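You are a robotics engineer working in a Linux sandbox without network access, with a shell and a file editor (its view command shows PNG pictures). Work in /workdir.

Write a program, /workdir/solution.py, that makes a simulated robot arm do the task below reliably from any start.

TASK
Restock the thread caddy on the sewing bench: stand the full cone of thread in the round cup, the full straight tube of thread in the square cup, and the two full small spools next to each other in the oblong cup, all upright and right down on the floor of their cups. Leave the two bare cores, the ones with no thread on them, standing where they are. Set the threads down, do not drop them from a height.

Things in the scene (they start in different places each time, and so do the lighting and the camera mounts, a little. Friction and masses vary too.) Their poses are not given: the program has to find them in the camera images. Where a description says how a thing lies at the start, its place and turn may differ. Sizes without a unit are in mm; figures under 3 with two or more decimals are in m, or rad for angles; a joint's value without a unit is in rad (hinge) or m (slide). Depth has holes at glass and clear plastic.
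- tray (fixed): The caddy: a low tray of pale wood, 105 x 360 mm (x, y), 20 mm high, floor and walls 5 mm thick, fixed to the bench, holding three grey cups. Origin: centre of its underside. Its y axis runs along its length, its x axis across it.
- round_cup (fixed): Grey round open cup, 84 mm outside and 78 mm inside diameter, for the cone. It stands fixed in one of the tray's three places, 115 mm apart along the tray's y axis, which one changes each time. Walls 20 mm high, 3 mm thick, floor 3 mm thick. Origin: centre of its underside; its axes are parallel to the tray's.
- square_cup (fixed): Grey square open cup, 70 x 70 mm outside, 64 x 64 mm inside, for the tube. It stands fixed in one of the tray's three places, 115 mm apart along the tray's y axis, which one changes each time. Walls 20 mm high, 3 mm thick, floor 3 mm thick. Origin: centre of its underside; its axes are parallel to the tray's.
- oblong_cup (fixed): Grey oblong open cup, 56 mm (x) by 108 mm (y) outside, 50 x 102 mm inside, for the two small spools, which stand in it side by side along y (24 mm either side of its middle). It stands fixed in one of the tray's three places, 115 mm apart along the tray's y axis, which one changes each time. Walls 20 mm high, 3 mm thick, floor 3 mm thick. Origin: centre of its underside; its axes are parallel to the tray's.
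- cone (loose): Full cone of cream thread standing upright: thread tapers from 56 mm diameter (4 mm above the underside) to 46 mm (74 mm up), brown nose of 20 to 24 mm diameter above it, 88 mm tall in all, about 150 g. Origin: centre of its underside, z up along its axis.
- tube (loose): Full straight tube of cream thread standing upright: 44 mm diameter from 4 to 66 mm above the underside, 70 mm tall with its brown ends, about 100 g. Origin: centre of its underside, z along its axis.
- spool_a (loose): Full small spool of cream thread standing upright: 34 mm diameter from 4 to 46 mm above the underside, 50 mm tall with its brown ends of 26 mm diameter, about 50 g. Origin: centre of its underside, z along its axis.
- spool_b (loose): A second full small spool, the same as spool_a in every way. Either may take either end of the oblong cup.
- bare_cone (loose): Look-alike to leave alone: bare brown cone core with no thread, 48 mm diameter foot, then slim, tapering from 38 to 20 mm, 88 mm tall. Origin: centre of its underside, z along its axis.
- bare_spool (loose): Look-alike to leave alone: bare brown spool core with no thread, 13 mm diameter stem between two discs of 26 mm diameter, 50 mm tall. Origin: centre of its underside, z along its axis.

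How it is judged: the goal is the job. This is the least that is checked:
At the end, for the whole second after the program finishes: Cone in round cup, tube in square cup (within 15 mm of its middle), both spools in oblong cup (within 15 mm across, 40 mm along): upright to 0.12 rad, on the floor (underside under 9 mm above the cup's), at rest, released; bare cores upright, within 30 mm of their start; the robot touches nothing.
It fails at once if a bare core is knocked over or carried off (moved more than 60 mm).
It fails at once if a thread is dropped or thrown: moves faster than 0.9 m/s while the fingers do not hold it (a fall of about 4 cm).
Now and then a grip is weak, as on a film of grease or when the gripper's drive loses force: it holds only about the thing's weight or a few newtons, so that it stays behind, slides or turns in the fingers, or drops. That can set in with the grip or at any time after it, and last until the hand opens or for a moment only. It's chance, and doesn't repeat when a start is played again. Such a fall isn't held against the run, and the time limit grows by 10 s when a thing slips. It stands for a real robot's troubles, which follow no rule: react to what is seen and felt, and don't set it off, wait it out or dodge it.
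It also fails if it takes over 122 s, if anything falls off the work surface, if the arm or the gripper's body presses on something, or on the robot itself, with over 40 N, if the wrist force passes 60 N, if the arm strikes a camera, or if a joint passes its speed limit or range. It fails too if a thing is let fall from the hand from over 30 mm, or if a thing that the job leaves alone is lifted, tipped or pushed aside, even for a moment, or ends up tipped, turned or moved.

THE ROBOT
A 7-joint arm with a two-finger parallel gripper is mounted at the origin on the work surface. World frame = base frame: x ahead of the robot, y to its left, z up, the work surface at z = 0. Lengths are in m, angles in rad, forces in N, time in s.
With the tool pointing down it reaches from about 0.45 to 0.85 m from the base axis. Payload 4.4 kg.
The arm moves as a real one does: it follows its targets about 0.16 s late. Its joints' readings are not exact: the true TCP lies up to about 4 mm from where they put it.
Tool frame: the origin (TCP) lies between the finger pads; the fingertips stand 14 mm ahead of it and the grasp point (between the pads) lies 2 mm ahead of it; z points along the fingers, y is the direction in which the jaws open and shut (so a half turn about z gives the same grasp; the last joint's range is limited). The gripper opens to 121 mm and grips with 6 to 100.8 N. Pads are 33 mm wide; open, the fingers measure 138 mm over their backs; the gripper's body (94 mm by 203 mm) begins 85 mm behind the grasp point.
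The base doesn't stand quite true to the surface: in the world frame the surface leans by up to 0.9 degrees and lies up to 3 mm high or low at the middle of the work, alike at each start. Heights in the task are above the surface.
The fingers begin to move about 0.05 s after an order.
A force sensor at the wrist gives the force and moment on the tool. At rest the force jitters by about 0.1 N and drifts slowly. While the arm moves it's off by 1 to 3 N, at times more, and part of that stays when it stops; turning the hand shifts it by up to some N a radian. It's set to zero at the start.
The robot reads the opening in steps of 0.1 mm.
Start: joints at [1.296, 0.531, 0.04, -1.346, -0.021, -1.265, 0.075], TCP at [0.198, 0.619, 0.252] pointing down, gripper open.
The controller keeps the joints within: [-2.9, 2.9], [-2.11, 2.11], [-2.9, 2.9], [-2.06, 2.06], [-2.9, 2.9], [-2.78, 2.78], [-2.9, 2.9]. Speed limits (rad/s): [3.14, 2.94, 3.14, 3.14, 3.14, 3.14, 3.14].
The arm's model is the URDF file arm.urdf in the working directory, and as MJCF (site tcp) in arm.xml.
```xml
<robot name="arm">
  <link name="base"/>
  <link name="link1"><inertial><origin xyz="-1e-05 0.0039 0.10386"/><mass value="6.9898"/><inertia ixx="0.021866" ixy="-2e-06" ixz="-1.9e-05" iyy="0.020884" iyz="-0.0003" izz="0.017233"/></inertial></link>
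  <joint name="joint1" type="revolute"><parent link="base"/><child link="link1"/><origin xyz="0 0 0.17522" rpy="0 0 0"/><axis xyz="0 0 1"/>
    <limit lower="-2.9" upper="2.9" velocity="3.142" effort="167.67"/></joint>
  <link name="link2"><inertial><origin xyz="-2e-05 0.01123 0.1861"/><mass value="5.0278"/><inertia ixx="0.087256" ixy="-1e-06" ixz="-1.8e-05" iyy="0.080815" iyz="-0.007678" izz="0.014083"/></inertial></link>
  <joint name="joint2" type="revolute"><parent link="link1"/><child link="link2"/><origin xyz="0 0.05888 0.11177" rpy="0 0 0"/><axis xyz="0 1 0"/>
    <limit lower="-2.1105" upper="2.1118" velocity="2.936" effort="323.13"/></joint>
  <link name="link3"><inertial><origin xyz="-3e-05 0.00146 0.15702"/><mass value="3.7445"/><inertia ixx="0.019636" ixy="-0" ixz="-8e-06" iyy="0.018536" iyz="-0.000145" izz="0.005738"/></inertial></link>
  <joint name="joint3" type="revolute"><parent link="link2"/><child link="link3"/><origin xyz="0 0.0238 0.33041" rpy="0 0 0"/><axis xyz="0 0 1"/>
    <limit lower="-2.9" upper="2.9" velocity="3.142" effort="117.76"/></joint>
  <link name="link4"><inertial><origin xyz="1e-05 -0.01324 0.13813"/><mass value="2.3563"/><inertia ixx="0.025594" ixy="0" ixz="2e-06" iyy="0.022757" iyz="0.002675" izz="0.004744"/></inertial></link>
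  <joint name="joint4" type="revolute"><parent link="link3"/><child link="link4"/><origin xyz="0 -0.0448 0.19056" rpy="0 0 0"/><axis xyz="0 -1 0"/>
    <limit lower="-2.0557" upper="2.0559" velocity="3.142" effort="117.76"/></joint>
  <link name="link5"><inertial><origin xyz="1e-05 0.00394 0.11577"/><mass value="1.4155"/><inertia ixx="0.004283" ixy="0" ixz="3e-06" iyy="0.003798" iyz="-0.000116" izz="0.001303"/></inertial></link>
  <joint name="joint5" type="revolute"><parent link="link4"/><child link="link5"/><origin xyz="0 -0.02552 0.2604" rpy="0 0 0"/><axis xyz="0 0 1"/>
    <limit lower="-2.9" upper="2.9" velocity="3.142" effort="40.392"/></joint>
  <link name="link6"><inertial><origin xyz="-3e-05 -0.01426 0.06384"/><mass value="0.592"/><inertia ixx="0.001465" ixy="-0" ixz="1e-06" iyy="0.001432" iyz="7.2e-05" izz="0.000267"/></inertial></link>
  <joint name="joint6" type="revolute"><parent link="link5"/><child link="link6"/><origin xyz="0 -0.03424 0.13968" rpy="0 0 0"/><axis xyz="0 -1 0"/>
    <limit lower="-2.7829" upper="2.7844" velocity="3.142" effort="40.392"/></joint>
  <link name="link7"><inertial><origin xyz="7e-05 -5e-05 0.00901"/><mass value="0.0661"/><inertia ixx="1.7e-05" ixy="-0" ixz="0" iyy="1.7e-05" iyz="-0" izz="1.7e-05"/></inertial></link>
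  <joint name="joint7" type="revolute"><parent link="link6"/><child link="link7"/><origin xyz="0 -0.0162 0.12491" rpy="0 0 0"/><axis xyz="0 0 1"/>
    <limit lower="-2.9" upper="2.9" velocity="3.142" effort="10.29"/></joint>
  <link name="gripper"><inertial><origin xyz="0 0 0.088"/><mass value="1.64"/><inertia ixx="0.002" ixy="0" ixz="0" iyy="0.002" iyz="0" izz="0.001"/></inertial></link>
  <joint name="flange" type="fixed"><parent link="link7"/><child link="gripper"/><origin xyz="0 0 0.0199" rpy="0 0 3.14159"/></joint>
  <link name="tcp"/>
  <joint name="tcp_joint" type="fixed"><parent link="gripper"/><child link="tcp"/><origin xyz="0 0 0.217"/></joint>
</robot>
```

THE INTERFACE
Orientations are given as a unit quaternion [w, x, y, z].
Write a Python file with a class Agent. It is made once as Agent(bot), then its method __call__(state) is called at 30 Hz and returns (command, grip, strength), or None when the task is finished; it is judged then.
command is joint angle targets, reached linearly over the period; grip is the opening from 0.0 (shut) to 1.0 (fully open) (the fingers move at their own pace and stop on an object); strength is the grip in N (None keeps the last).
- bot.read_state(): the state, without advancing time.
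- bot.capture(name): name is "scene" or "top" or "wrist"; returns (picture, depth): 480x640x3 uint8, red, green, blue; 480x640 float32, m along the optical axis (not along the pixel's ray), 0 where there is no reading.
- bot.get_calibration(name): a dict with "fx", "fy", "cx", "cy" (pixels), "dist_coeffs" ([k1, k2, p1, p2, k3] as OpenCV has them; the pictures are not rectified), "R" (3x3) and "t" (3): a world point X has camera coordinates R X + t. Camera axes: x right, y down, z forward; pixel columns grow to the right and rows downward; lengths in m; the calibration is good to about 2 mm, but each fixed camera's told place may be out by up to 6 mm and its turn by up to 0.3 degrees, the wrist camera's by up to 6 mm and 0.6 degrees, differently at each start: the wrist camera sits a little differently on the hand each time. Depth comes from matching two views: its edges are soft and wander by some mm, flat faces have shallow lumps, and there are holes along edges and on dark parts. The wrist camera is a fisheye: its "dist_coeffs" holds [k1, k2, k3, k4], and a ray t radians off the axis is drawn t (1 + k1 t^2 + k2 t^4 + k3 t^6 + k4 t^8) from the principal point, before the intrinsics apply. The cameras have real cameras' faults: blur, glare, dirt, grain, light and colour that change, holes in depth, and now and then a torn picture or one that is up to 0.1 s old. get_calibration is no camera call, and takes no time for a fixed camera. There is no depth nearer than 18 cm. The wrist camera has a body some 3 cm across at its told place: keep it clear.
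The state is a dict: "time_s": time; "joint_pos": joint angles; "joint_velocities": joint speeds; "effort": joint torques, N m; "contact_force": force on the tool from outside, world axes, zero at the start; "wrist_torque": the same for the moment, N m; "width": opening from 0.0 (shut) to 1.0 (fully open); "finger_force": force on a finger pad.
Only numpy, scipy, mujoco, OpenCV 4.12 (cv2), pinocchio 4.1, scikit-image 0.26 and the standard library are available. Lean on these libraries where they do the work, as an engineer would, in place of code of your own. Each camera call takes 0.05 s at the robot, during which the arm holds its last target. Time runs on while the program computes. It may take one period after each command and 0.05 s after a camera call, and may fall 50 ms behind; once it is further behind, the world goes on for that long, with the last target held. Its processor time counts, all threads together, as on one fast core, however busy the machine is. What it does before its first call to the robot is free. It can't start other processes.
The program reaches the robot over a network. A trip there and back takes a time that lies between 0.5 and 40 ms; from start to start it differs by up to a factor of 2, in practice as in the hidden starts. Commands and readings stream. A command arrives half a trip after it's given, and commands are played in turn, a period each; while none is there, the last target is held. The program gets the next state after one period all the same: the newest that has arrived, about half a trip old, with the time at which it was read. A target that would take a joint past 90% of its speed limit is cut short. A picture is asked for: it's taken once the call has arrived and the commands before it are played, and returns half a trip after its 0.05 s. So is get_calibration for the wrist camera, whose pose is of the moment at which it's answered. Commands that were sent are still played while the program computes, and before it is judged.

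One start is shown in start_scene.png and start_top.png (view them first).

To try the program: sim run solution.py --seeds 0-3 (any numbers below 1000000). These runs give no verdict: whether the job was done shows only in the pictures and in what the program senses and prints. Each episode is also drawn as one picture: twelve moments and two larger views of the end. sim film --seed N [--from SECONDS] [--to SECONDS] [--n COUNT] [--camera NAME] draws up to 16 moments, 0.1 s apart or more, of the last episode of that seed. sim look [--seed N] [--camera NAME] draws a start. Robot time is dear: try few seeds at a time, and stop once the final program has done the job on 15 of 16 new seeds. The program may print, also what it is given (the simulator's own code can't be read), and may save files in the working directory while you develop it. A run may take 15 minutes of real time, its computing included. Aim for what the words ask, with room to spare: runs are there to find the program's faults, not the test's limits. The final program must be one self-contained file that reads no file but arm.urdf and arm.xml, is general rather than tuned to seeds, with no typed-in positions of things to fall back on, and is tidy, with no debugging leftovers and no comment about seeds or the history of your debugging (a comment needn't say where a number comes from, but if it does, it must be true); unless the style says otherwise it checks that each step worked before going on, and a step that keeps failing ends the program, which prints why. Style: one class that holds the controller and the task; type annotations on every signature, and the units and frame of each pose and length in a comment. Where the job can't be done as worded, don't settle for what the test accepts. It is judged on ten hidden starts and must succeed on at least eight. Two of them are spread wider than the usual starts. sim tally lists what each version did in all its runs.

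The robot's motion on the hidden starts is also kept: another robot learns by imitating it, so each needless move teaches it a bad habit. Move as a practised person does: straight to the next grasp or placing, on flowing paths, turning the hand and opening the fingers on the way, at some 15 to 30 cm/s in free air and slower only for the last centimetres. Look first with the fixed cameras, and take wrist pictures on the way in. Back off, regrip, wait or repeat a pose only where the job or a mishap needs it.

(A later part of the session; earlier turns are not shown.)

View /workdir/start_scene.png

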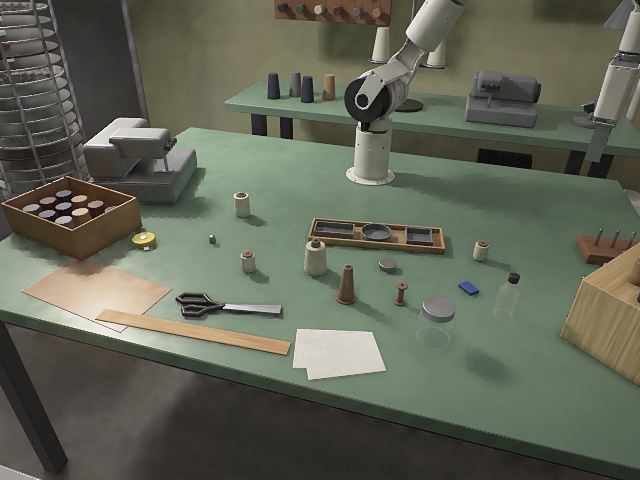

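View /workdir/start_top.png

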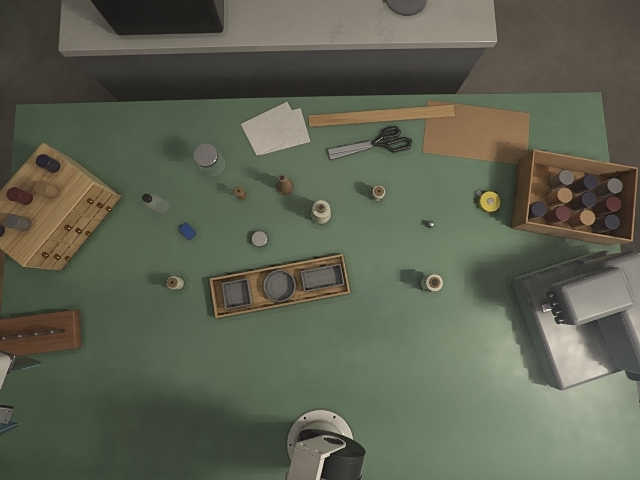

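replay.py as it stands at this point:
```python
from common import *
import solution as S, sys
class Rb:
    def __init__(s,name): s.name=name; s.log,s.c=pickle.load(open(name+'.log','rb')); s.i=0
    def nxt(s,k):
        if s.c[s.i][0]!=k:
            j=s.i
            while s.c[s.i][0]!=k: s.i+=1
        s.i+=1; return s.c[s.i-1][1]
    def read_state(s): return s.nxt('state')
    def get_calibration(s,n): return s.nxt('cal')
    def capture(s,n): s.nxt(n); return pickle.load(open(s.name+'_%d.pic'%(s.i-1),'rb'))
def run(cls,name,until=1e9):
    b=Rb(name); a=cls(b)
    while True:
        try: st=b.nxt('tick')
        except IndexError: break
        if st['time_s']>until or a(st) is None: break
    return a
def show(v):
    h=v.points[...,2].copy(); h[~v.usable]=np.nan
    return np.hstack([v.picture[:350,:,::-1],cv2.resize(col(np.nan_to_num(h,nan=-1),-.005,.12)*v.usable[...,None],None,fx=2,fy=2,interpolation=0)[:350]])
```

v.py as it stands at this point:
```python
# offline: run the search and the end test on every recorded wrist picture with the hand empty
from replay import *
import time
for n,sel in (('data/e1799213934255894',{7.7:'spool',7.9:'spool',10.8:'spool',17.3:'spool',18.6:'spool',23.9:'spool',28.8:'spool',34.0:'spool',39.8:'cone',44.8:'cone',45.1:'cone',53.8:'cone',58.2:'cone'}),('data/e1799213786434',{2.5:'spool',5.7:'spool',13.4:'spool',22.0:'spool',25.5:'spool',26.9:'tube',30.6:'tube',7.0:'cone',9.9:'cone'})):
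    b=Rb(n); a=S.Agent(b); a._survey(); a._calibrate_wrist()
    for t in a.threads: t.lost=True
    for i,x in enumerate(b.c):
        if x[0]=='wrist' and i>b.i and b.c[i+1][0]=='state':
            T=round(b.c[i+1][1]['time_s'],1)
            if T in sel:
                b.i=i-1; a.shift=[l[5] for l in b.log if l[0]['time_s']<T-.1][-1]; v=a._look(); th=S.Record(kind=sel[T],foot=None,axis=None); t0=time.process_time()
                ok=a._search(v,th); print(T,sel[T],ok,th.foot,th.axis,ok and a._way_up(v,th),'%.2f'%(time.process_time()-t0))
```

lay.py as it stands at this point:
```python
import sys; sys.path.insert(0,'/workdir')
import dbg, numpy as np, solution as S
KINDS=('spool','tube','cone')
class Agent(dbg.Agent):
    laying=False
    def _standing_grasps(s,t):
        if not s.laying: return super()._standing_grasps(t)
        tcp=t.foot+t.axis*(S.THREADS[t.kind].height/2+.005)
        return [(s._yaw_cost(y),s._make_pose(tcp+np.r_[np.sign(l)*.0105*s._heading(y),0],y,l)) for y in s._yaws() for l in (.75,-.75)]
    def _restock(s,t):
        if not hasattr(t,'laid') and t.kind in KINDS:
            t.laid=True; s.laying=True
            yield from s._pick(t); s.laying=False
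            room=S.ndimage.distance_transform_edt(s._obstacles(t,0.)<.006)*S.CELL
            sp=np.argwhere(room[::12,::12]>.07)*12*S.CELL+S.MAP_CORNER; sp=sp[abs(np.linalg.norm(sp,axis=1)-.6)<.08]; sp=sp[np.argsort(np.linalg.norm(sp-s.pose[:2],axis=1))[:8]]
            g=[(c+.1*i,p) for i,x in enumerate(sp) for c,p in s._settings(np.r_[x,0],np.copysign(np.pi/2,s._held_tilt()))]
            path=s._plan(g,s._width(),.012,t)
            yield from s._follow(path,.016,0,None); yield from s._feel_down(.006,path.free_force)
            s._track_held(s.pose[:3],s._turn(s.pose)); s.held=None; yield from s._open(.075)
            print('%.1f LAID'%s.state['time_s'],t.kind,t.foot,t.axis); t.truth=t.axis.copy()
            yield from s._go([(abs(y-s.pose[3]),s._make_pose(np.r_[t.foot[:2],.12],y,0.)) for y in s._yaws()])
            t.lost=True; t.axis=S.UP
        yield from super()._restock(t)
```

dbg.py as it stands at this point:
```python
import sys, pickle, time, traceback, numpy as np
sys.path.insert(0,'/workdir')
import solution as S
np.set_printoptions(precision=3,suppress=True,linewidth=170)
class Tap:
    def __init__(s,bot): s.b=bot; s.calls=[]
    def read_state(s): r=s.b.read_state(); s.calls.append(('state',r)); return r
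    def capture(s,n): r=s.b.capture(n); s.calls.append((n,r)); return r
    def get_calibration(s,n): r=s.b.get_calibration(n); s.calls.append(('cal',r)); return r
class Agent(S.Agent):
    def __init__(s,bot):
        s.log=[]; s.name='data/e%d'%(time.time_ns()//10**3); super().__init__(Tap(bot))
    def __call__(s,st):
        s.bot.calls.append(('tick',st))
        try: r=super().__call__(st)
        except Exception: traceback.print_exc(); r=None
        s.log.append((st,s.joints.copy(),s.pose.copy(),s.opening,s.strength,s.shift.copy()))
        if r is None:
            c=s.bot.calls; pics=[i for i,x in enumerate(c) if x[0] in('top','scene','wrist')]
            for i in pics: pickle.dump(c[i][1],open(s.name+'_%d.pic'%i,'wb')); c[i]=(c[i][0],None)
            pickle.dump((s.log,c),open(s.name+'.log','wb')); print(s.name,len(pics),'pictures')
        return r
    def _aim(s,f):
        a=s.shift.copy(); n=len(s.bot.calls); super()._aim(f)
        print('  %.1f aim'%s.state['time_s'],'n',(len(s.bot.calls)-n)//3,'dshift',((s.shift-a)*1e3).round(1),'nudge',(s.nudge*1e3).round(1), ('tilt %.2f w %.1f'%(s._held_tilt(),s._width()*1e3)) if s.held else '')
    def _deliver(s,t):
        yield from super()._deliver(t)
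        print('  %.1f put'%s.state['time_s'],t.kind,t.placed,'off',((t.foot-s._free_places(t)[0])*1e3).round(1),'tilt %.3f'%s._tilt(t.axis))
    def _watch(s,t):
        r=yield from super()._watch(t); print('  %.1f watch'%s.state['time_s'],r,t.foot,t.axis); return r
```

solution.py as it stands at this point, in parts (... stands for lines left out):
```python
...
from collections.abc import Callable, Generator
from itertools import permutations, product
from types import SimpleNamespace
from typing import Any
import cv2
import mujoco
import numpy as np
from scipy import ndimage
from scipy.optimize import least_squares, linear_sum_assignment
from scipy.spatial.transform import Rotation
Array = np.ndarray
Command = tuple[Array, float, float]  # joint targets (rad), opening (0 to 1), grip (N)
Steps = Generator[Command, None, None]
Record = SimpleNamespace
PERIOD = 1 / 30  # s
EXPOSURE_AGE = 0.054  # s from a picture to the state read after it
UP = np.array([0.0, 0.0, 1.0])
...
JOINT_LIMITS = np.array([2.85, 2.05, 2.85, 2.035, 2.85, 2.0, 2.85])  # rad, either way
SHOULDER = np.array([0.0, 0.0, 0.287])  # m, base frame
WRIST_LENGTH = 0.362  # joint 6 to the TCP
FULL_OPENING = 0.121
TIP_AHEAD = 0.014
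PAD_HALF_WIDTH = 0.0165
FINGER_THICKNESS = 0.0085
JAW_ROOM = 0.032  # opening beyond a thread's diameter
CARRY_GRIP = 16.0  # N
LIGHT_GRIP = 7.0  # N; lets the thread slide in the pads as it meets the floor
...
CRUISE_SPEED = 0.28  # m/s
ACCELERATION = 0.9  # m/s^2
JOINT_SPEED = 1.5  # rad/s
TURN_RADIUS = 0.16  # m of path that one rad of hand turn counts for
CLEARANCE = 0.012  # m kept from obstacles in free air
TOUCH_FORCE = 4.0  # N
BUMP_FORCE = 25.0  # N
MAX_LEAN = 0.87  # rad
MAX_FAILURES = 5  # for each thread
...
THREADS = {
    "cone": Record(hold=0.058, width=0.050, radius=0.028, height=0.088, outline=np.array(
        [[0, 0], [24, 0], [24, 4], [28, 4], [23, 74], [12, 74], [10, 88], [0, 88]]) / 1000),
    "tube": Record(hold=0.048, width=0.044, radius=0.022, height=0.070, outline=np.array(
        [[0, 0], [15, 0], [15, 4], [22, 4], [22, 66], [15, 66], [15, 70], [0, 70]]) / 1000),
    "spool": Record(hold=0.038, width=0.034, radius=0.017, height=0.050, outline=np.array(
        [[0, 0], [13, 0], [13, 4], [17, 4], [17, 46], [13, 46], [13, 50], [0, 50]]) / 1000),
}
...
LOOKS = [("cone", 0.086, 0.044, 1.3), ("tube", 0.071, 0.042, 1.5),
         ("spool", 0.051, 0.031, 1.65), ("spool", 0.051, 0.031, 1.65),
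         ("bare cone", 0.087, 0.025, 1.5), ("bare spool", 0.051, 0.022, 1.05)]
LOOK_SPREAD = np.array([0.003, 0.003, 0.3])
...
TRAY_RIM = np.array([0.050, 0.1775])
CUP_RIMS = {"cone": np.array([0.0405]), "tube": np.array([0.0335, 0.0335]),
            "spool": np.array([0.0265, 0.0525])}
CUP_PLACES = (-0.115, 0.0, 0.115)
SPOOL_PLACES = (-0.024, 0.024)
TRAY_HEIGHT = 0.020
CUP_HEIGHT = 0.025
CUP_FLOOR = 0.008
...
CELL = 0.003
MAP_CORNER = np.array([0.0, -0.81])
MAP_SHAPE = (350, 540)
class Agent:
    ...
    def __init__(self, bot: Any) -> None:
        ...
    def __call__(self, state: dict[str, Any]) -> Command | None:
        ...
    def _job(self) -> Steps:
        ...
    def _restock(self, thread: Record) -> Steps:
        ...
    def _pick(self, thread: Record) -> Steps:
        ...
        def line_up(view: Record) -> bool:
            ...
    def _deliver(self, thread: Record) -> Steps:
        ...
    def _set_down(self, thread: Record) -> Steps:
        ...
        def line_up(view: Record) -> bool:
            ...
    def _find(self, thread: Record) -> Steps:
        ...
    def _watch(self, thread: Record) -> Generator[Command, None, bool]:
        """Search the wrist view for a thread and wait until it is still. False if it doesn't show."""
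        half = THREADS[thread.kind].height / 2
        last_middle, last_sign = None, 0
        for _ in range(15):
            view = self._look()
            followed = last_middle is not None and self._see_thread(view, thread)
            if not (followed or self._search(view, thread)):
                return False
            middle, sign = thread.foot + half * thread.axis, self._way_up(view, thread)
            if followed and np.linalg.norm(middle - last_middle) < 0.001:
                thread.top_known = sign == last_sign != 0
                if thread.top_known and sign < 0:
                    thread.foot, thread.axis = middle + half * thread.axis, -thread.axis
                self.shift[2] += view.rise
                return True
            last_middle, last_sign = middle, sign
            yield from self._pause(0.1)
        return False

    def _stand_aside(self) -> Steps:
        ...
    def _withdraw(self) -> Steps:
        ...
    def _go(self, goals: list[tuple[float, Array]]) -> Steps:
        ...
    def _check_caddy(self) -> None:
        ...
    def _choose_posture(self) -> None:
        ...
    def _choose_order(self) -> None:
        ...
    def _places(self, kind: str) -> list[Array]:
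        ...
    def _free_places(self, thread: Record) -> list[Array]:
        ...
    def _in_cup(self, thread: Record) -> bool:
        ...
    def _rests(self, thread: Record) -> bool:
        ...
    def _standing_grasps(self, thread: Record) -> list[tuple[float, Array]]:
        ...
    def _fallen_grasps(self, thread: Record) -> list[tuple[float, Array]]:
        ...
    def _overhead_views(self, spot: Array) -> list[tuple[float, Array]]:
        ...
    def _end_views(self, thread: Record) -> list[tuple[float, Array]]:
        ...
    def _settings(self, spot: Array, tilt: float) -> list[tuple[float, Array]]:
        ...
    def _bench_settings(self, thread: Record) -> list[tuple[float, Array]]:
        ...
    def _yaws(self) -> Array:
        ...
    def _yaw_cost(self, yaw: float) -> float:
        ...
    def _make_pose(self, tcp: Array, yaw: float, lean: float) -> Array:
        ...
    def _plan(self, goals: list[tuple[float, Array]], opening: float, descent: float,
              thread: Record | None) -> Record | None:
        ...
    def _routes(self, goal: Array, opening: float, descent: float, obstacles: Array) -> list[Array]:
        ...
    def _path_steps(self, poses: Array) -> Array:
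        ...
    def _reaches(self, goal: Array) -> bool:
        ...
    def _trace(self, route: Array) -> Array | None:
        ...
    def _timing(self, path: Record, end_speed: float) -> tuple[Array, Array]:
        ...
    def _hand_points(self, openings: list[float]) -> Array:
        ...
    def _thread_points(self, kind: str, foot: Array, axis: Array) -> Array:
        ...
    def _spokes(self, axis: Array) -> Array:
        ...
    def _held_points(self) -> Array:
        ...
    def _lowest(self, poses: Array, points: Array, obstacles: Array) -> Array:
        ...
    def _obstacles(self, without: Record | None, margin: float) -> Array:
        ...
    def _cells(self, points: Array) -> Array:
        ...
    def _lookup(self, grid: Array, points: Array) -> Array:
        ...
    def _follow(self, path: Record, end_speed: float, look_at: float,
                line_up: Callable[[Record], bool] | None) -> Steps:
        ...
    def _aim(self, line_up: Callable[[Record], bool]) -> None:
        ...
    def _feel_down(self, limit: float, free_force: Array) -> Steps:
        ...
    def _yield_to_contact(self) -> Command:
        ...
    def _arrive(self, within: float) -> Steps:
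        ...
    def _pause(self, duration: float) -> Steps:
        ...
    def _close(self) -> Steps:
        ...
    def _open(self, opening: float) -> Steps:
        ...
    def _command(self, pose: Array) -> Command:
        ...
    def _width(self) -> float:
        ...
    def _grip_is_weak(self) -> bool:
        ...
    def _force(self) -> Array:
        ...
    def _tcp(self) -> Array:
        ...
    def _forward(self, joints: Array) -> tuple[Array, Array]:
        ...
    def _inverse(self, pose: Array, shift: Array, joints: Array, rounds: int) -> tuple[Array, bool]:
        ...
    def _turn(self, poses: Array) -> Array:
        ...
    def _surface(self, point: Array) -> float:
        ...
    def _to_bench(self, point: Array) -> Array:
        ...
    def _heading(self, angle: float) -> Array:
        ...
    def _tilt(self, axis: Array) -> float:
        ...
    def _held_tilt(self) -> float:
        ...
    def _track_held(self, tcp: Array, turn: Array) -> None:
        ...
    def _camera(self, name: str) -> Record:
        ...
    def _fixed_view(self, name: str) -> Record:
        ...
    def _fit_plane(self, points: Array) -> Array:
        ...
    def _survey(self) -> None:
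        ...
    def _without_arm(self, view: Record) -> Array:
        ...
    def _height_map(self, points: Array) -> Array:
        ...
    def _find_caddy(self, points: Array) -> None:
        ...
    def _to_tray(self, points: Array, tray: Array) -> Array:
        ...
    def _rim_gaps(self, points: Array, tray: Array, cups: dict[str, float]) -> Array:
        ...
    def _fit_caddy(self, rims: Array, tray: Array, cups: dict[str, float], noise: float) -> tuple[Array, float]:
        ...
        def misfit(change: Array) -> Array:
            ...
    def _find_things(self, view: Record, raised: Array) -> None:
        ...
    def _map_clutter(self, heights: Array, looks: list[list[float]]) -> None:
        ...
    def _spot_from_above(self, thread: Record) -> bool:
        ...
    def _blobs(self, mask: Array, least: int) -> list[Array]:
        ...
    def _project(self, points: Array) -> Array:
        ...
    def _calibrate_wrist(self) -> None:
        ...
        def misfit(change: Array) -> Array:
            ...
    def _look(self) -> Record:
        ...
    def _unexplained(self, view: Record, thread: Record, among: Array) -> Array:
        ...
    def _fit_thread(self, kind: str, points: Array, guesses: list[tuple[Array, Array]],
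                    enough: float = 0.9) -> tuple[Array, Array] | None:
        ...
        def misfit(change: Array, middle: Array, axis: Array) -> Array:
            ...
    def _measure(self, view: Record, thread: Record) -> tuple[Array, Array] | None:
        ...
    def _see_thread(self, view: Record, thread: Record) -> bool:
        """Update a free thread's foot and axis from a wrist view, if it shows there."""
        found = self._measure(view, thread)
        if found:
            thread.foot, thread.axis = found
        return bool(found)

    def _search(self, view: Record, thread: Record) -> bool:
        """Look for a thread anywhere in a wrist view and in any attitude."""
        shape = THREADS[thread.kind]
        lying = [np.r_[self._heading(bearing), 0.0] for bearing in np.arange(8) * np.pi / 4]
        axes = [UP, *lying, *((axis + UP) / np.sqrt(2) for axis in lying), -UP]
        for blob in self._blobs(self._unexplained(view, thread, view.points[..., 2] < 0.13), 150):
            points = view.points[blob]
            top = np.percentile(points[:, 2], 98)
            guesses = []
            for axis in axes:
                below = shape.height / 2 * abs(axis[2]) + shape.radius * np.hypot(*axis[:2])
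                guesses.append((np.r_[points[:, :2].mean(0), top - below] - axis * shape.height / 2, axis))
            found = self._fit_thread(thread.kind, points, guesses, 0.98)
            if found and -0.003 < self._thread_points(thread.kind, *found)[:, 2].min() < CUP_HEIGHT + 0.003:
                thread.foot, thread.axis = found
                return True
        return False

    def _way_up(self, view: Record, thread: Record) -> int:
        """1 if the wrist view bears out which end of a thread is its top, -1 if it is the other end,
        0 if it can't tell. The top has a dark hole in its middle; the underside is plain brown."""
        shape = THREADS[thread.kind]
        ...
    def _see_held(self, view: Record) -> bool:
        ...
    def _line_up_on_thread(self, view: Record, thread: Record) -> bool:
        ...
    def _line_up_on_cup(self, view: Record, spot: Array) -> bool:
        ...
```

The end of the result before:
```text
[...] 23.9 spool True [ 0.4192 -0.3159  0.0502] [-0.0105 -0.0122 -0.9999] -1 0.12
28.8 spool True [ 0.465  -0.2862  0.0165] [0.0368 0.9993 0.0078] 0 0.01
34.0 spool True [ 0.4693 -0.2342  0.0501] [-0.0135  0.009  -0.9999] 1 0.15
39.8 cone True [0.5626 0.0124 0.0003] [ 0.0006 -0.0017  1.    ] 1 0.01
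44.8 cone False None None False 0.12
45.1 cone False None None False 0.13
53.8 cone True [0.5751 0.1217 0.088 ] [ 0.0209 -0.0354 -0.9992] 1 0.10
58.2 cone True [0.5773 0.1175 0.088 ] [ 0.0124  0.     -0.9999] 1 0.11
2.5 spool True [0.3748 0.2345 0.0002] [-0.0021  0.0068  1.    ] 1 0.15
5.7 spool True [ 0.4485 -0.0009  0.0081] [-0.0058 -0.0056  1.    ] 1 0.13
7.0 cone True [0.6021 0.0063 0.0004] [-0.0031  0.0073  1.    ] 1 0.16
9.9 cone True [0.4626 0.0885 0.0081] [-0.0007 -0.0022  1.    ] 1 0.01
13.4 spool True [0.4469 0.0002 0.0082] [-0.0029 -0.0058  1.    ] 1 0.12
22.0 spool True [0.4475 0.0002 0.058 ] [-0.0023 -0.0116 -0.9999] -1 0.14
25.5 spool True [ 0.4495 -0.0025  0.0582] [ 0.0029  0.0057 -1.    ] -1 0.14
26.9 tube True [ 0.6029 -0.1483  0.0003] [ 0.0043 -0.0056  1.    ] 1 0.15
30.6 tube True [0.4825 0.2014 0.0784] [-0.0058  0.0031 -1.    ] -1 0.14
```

```bash
cd /workdir; python - <<'E'
s=open('solution.py').read()
def rep(a,b):
    global s
    assert s.count(a)==1,(s.count(a),a); s=s.replace(a,b)
rep('''                thread.foot, thread.axis = found
                return True
        return False
''','''                thread.foot, thread.axis = found
                if thread.kind != "cone" and thread.axis[2] < 0:  # depth shows both ends alike
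                    self._swap_ends(thread)
                return True
        return False

    def _swap_ends(self, thread: Record) -> None:
        thread.foot, thread.axis = thread.foot + thread.axis * THREADS[thread.kind].height, -thread.axis
''')
rep("                    thread.foot, thread.axis = middle + half * thread.axis, -thread.axis\n","                    self._swap_ends(thread)\n")
open('solution.py','w').write(s)
s=open('lay.py').read()
s=s.replace("g=[(c+.1*i,p) for","s.nl=getattr(s,'nl',0)+1; want=[0.3,2.4,-0.9,-2.6][s.nl-1]\n            g=[(.2*c+.1*i+2*abs(np.angle(np.exp(1j*(p[3]+np.pi*(s._held_tilt()<0)-want)))),p) for")
open('lay.py','w').write(s)
s=open('dbg.py').read()
s=s.replace("t.foot,t.axis); return r","t.foot,t.axis,t.top_known); return r")
s+='''    def _plan(s,g,o,d,t):
        c=time.process_time(); p=super()._plan(g,o,d,t); c=time.process_time()-c
        if p is None or abs(p.poses[-1,4])>.01 or (t and t.axis[2]<.9) or c>.08: print('  %.1f plan'%s.state['time_s'],p and p.poses[-1],'%.2f s'%c)
        return p
'''
open('dbg.py','w').write(s)
E
sim run lay.py --seeds 7-7
```

```text
seed 7: ran (84.59 s, 1.75 s of it while the program computed)
  peaks (forces smoothed over 0.04 s; joint_speed as a share of its limit): {'wrist_N': 16.72, 'joint_speed': 0.56}
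  printed:
      0.0 plan [ 0.53   0.284  0.049  1.459 -0.75  -0.189] 0.01 s
      2.7 aim n 1 dshift [ 2.7  6.9 -3.4] nudge [0. 0. 0.] 
      3.8 plan [ 0.553  0.265  0.038 -0.112  0.821 -0.189] 0.02 s
    7.5 LAID cone [0.504 0.27  0.024] [ 0.994 -0.112  0.   ]
      9.6 watch True [0.502 0.268 0.028] [ 0.993 -0.098 -0.07 ] False
      9.6 plan [ 0.568  0.262  0.138 -0.098  0.5   -0.189] 0.01 s
      11.1 watch True [0.503 0.267 0.028] [ 0.993 -0.094 -0.069] False
      11.1 plan [ 0.55   0.262  0.035 -0.094  0.77  -0.189] 0.02 s
      12.5 plan [ 0.508  0.26   0.047  1.982 -0.87  -0.189] 0.02 s
      15.1 aim n 1 dshift [0.  0.  0.2] nudge [0.  0.  0.8] tilt 0.88 w 49.7
      16.1 put cone False off [  4.1 142.6  -8.1] tilt 0.007
      16.6 watch True [0.504 0.271 0.   ] [-0.007 -0.004  1.   ] True
      19.9 aim n 1 dshift [-3.4 -3.3  1. ] nudge [1.  0.4 0.3] tilt -0.00 w 48.9
      21.0 put cone True off [-0.1  0.6 -0.1] tilt 0.011
      21.0 plan [ 0.698  0.009  0.03   1.459 -0.75  -0.189] 0.02 s
      22.7 aim n 1 dshift [ 1.6  0.  -0.1] nudge [0. 0. 0.] 
      23.5 plan [ 0.48   0.288  0.028  2.506  0.821 -0.189] 0.02 s
    26.8 LAID spool [0.504 0.27  0.013] [-0.805  0.594  0.   ]
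      28.8 watch True [0.511 0.27  0.017] [-0.813  0.581 -0.015] False
      28.8 plan [ 0.473  0.297  0.13   2.521  0.5   -0.189] 0.01 s
      30.1 watch True [0.509 0.27  0.016] [-0.802  0.598  0.007] False
      30.1 plan [ 0.486  0.287  0.027  2.501  0.77  -0.189] 0.02 s
      31.4 plan [ 0.439  0.298  0.029  2.244 -0.794 -0.189] 0.02 s
      33.3 aim n 1 dshift [0.  0.  0.2] nudge [0.  0.  0.2] tilt 0.78 w 33.4
      34.4 put spool False off [-46.5 384.6  -8. ] tilt 0.010
      35.0 watch True [ 0.431  0.308 -0.   ] [-0.011 -0.01   1.   ] True
      39.2 aim n 1 dshift [-1.1 -2.8  0.9] nudge [ 2.2  0.3 -0.1] tilt -0.00 w 33.4
      40.3 put spool True off [-0.1  0.2 -0.1] tilt 0.005
      40.3 plan [ 0.487 -0.327  0.03   1.459  0.75  -0.189] 0.01 s
      42.0 aim n 1 dshift [-1.3  0.3 -1.1] nudge [0. 0. 0.] 
      42.8 plan [ 0.451 -0.365  0.027  2.244 -0.821 -0.189] 0.02 s
    46.2 LAID spool [ 0.432 -0.342  0.016] [ 0.624 -0.782  0.   ]
      48.0 watch True [ 0.434 -0.34   0.016] [ 0.628 -0.778  0.005] False
      48.0 plan [ 0.512 -0.437  0.076  2.25  -0.72  -0.189] 0.01 s
      49.8 watch True [ 0.432 -0.341  0.016] [ 0.627 -0.779  0.002] False
      49.8 plan [ 0.45  -0.363  0.027  2.248 -0.77  -0.189] 0.02 s
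      51.2 plan [ 0.402 -0.334  0.029  0.935  0.799 -0.189] 0.02 s
      53.7 aim n 1 dshift [0.  0.  2.1] nudge [0.  0.  7.1] tilt -0.78 w 33.4
    54.8 s, spool: it did not touch down at the height expected.
      55.1 put spool False off [ -74.7 -217.4   -8.8] tilt 0.020
      55.5 watch True [ 0.396 -0.342 -0.   ] [ 0.015 -0.012  1.   ] False
      57.2 watch True [ 0.398 -0.345 -0.   ] [-0.014  0.038  0.999] True
    59.1 s, spool: the grip has gone weak.
      59.4 put spool False off [ -74.2 -219.3   -8. ] tilt 0.014
      61.5 aim n 1 dshift [ 1.6 -2.5  0. ] nudge [-0.1 -0.1  0.2] tilt -0.01 w 33.4
      62.6 put spool True off [ 0.6 -0.5 -0.1] tilt 0.009
      62.6 plan [ 0.597 -0.123  0.04   1.72   0.75  -0.189] 0.02 s
      64.0 aim n 1 dshift [ 2.6  3.3 -1.6] nudge [0. 0. 0.] 
      64.8 plan [ 0.545 -0.259  0.033  0.673 -0.821 -0.189] 0.02 s
    67.6 LAID tube [ 0.576 -0.234  0.021] [-0.782 -0.624  0.   ]
      69.6 watch True [ 0.577 -0.231  0.021] [-0.776 -0.631  0.   ] False
      69.6 plan [ 0.473 -0.316  0.081  0.683 -0.72  -0.189] 0.01 s
      71.2 watch True [ 0.576 -0.231  0.021] [-0.782 -0.624 -0.002] True
      71.2 plan [ 0.546 -0.256  0.032  0.673 -0.77  -0.189] 0.02 s
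      72.7 plan [ 0.58  -0.224  0.039  1.197  0.803 -0.189] 0.02 s
      74.4 aim n 1 dshift [ 0.   0.  -0.6] nudge [ 0.   0.  11.1] tilt -0.79 w 43.3
    75.5 s, tube: it did not touch down at the height expected.
      75.6 plan [ 0.581 -0.223  0.042  1.197  0.796 -0.189] 0.01 s
      75.8 aim n 1 dshift [ 0.   0.  -0.4] nudge [0.  0.  0.5] tilt -0.80 w 43.4
    76.6 s, tube: it did not touch down at the height expected.
      76.9 put tube False off [  89.5 -247.4  -11.7] tilt 0.017
      80.5 aim n 1 dshift [-1.3 -4.9  2.1] nudge [ 2.7  4.3 -3.1] tilt -0.01 w 43.6
    81.7 s, tube: it did not touch down at the height expected.
      82.0 put tube True off [-0.3 -0.8 -2.8] tilt 0.009
    Done: the caddy is restocked.
    data/e1799214254597896 55 pictures
seed 7 drawn, picture: /workdir/pics/film_19_7.png
1 run
```

```bash
cd /workdir; cat > v.py <<'E'
from replay import *
import lay,dbg,io,contextlib
ims=[]
class A(lay.Agent):
    def __init__(s,b): S.Agent.__init__(s,b)
    __call__=S.Agent.__call__
    _aim=S.Agent._aim
    def _look(s):
        v=super()._look(); T=round(s.state['time_s'],1)
        if T in (11.1,30.1,49.8,53.7,55.5,74.4,76.9,80.5,82.0,71.2):
            x=show(v); x=np.hstack([x[80:,170:470],x[80:,810:1110]]).copy(); cv2.putText(x,str(T),(5,15),0,.5,(0,0,255)); ims.append(x)
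        return v
    def _fit_thread(s,k,p,g,e=.9):
        r=super()._fit_thread(k,p,g,e); T=round(s.state['time_s'],1)
        if T in(53.7,74.4,75.8,76.9,80.5,82.0): 
            print('FIT',T,len(p),g[0],r); pickle.dump((k,p,g),open('data/fit%.1f.pk'%T,'wb'))
        return r
    def _way_up(s,v,t):
        r=super()._way_up(v,t); shape=S.THREADS[t.kind]; eye=v.tcp+v.turn@s._camera('wrist').place
        side=1 if t.axis@(eye-t.foot-t.axis*shape.height/2)>0 else -1; end=t.foot+t.axis*shape.height*(side>0)
        sp=s._spokes(t.axis); o=[]
        for rad in(.001,.003,.0105): o.append(np.median(cv2.remap(v.picture,s._project((end+rad*sp-v.tcp)@v.turn).astype('f4')[None],None,1)[0],0))
        print('WAY %.1f'%s.state['time_s'],r,'face %.2f'%(abs(t.axis@(eye-end))/np.linalg.norm(eye-end)),*o); return r
run(A,'data/e1799214254597896')
while len(ims)%3: ims.append(ims[0]*0)
cv2.imwrite('a.png',np.vstack([np.hstack(ims[i:i+3]) for i in range(0,len(ims),3)]))
E
python v.py | grep "FIT\|WAY"
```

View /workdir/a.png

```text
WAY 9.3 0 face 0.14 [73.  73.  56.5] [72.5 73.  56. ] [55. 72. 61.]
WAY 9.6 0 face 0.14 [66.  64.5 49. ] [66.  64.5 49. ] [48. 63. 52.]
WAY 10.8 0 face 0.39 [ 0. 20. 26.] [ 0. 21. 26.] [41.5 75.5 73.5]
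WAY 11.1 0 face 0.38 [ 0. 17. 22.] [ 0.  16.  21.5] [36.5 70.  67.5]
WAY 16.3 1 face 0.76 [0. 0. 0.] [0. 0. 0.] [24.5 60.5 48.5]
WAY 16.6 1 face 0.76 [0. 0. 0.] [0. 0. 0.] [29.5 66.  54. ]
WAY 28.5 0 face 0.08 [0. 0. 0.] [0. 0. 0.] [ 3.  22.5 11. ]
WAY 28.8 0 face 0.06 [ 3. 18. 10.] [ 3. 18.  9.] [ 3.  17.5  7.5]
WAY 29.9 0 face 0.50 [0. 0. 0.] [0. 0. 0.] [0. 0. 0.]
WAY 30.1 0 face 0.51 [0. 0. 0.] [0. 0. 0.] [0. 0. 0.]
WAY 34.6 1 face 0.84 [0. 0. 0.] [0. 0. 0.] [37. 30. 14.]
WAY 35.0 1 face 0.84 [0. 0. 0.] [0. 0. 0.] [37.5 31.  15. ]
WAY 47.8 0 face 0.21 [22. 40. 33.] [22.  39.5 32.5] [18.5 36.5 31.5]
WAY 48.0 0 face 0.21 [17. 35. 28.] [16.5 35.5 27.5] [13.  31.5 26. ]
WAY 49.5 0 face 0.49 [ 0.  6. 16.] [ 0.   7.5 17. ] [ 0.5 19.  23. ]
WAY 49.8 0 face 0.48 [ 0.  0. 10.] [ 0.  2. 10.] [ 0.  11.5 16. ]
FIT 53.7 749 (array([0.013, 0.   , 0.028]), array([-0.717,  0.   , -0.697])) (array([ 0.018, -0.001,  0.032]), array([-0.703,  0.038, -0.71 ]))
WAY 55.4 0 face 0.35 [20. 64. 53.] [21.  64.5 53.5] [22.5 67.  56. ]
WAY 55.5 0 face 0.33 [27. 74. 63.] [28. 74. 63.] [30.5 76.5 65.5]
WAY 56.9 1 face 1.00 [0.  0.  1.5] [4.5 4.  1.5] [87. 77. 53.]
WAY 57.2 1 face 0.99 [0.  0.  3.5] [1.5 1.5 1. ] [87. 77. 53.]
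WAY 69.2 0 face 0.20 [19. 36. 11.] [18.  35.5 11. ] [13.5 33.  10. ]
WAY 69.6 0 face 0.21 [17.  34.5 10. ] [17.  34.5 10. ] [14. 33. 10.]
WAY 70.9 -1 face 0.47 [0. 0. 0.] [0. 0. 0.] [27.  27.5  1.5]
WAY 71.2 -1 face 0.49 [0. 0. 0.] [0. 0. 0.] [29.  28.5  1. ]
FIT 74.4 1463 (array([0.021, 0.   , 0.035]), array([-0.72 ,  0.   , -0.694])) (array([ 0.027, -0.001,  0.043]), array([-0.713,  0.014, -0.701]))
FIT 75.8 1439 (array([ 0.022, -0.001,  0.038]), array([-0.714,  0.017, -0.7  ])) (array([ 0.022, -0.001,  0.038]), array([-0.717,  0.019, -0.696]))
FIT 76.9 1576 (array([ 0.58 , -0.214, -0.004]), array([0., 0., 1.])) (array([ 0.576, -0.234, -0.004]), array([ 0.015, -0.007,  1.   ]))
FIT 80.5 797 (array([ 0.   , -0.001,  0.048]), array([-0.005,  0.016, -1.   ])) (array([-0.001, -0.001,  0.045]), array([-0.008,  0.007, -1.   ]))
FIT 82.0 383 (array([0.493, 0.032, 0.003]), array([0., 0., 1.])) (array([0.486, 0.013, 0.005]), array([0.009, 0.001, 1.   ]))
```

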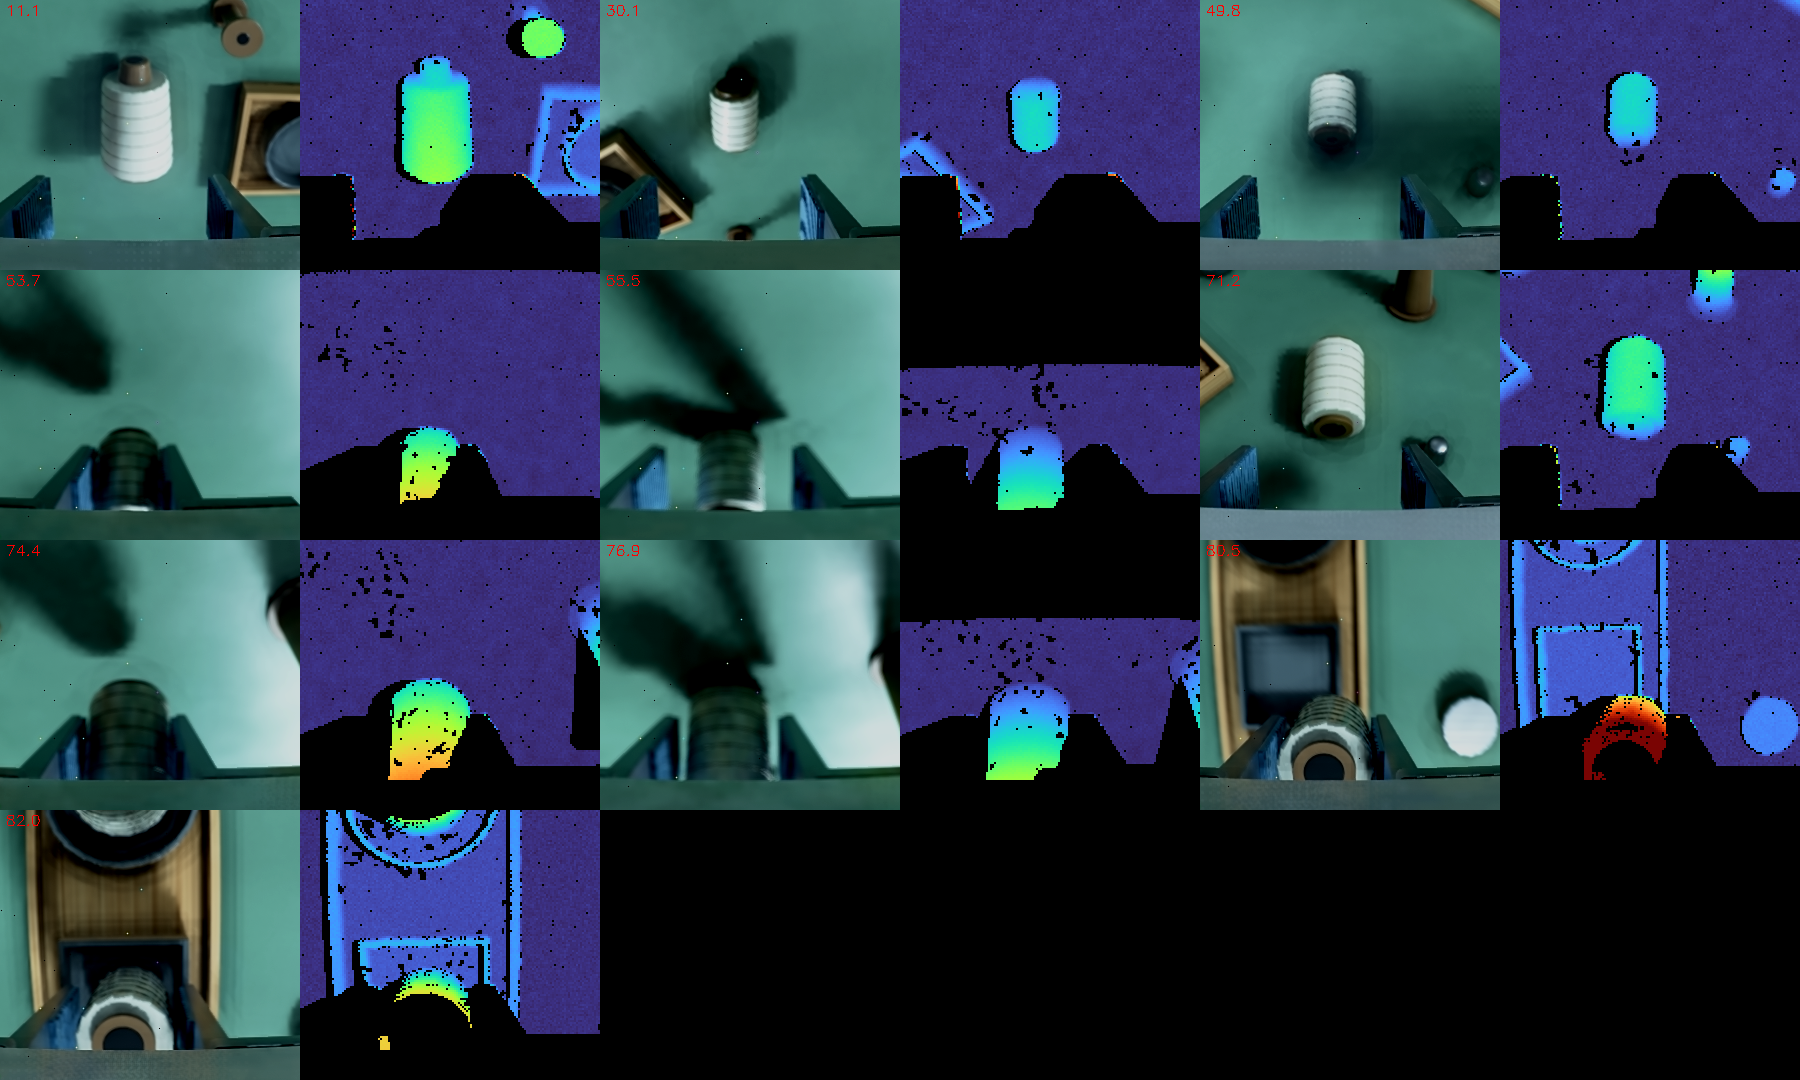

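```bash
cd /workdir; cat > v.py <<'E'
from replay import *
import lay,dbg
class A(lay.Agent):
    def __init__(s,b): S.Agent.__init__(s,b)
    __call__=S.Agent.__call__
    _aim=S.Agent._aim
    def _see_held(s,v):
        f0=s.held.foot.copy(); a0=s.held.axis.copy(); ok=super()._see_held(v); h=s.held; p=s.pts; al=(p-h.foot)@h.axis; rad=np.linalg.norm(p-h.foot-al[:,None]*h.axis,axis=1); o=S.THREADS[h.thread.kind].outline
        side=np.interp(al,o[3:5,1],o[3:5,0]); on=abs(rad-side)<.0015
        print('HELD %.1f'%s.state['time_s'],h.thread.kind,len(p),'slide %.1f'%((f0-h.foot)@h.axis*1e3),'low',np.percentile(al[on],[0,1,3])*1e3,'ends %.2f'%np.mean((rad<side-.003)&(al>o[4,1]-.003)))
        return ok
    def _fit_thread(s,k,p,g,e=.9):
        s.pts=p; return super()._fit_thread(k,p,g,e)
run(A,'data/e1799214254597896')
E
python v.py | grep "HELD"
```

```text
HELD 15.1 cone 1607 slide 0.6 low [28.406 33.803 38.794] ends 0.47
HELD 19.9 cone 1432 slide 0.3 low [ 2.781  7.234 11.455] ends 0.39
HELD 33.3 spool 947 slide -0.0 low [ 8.889 15.777 18.186] ends 0.60
HELD 39.2 spool 666 slide -0.1 low [ 4.293  6.879 10.147] ends 0.57
HELD 53.7 spool 749 slide 6.6 low [-13.066  10.654  11.649] ends 0.00
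HELD 54.9 spool 681 slide -0.9 low [ 9.207 10.121 11.33 ] ends 0.00
HELD 59.2 spool 607 slide 17.2 low [5.252 5.739 6.934] ends 0.60
HELD 61.5 spool 682 slide 0.3 low [ 5.059  8.074 10.304] ends 0.56
HELD 74.4 tube 1463 slide 10.9 low [-8.655 16.403 17.615] ends 0.00
HELD 75.6 tube 1461 slide -7.6 low [ 2.698  8.819 10.089] ends 0.00
HELD 75.8 tube 1439 slide 0.2 low [ 6.353  8.778 10.097] ends 0.00
HELD 76.7 tube 1399 slide 0.0 low [ 8.692  9.442 10.742] ends 0.00
HELD 80.5 tube 797 slide -3.1 low [-25.358   3.925  10.64 ] ends 0.37
HELD 81.8 tube 366 slide 0.5 low [ 9.621 10.248 13.209] ends 0.00
```

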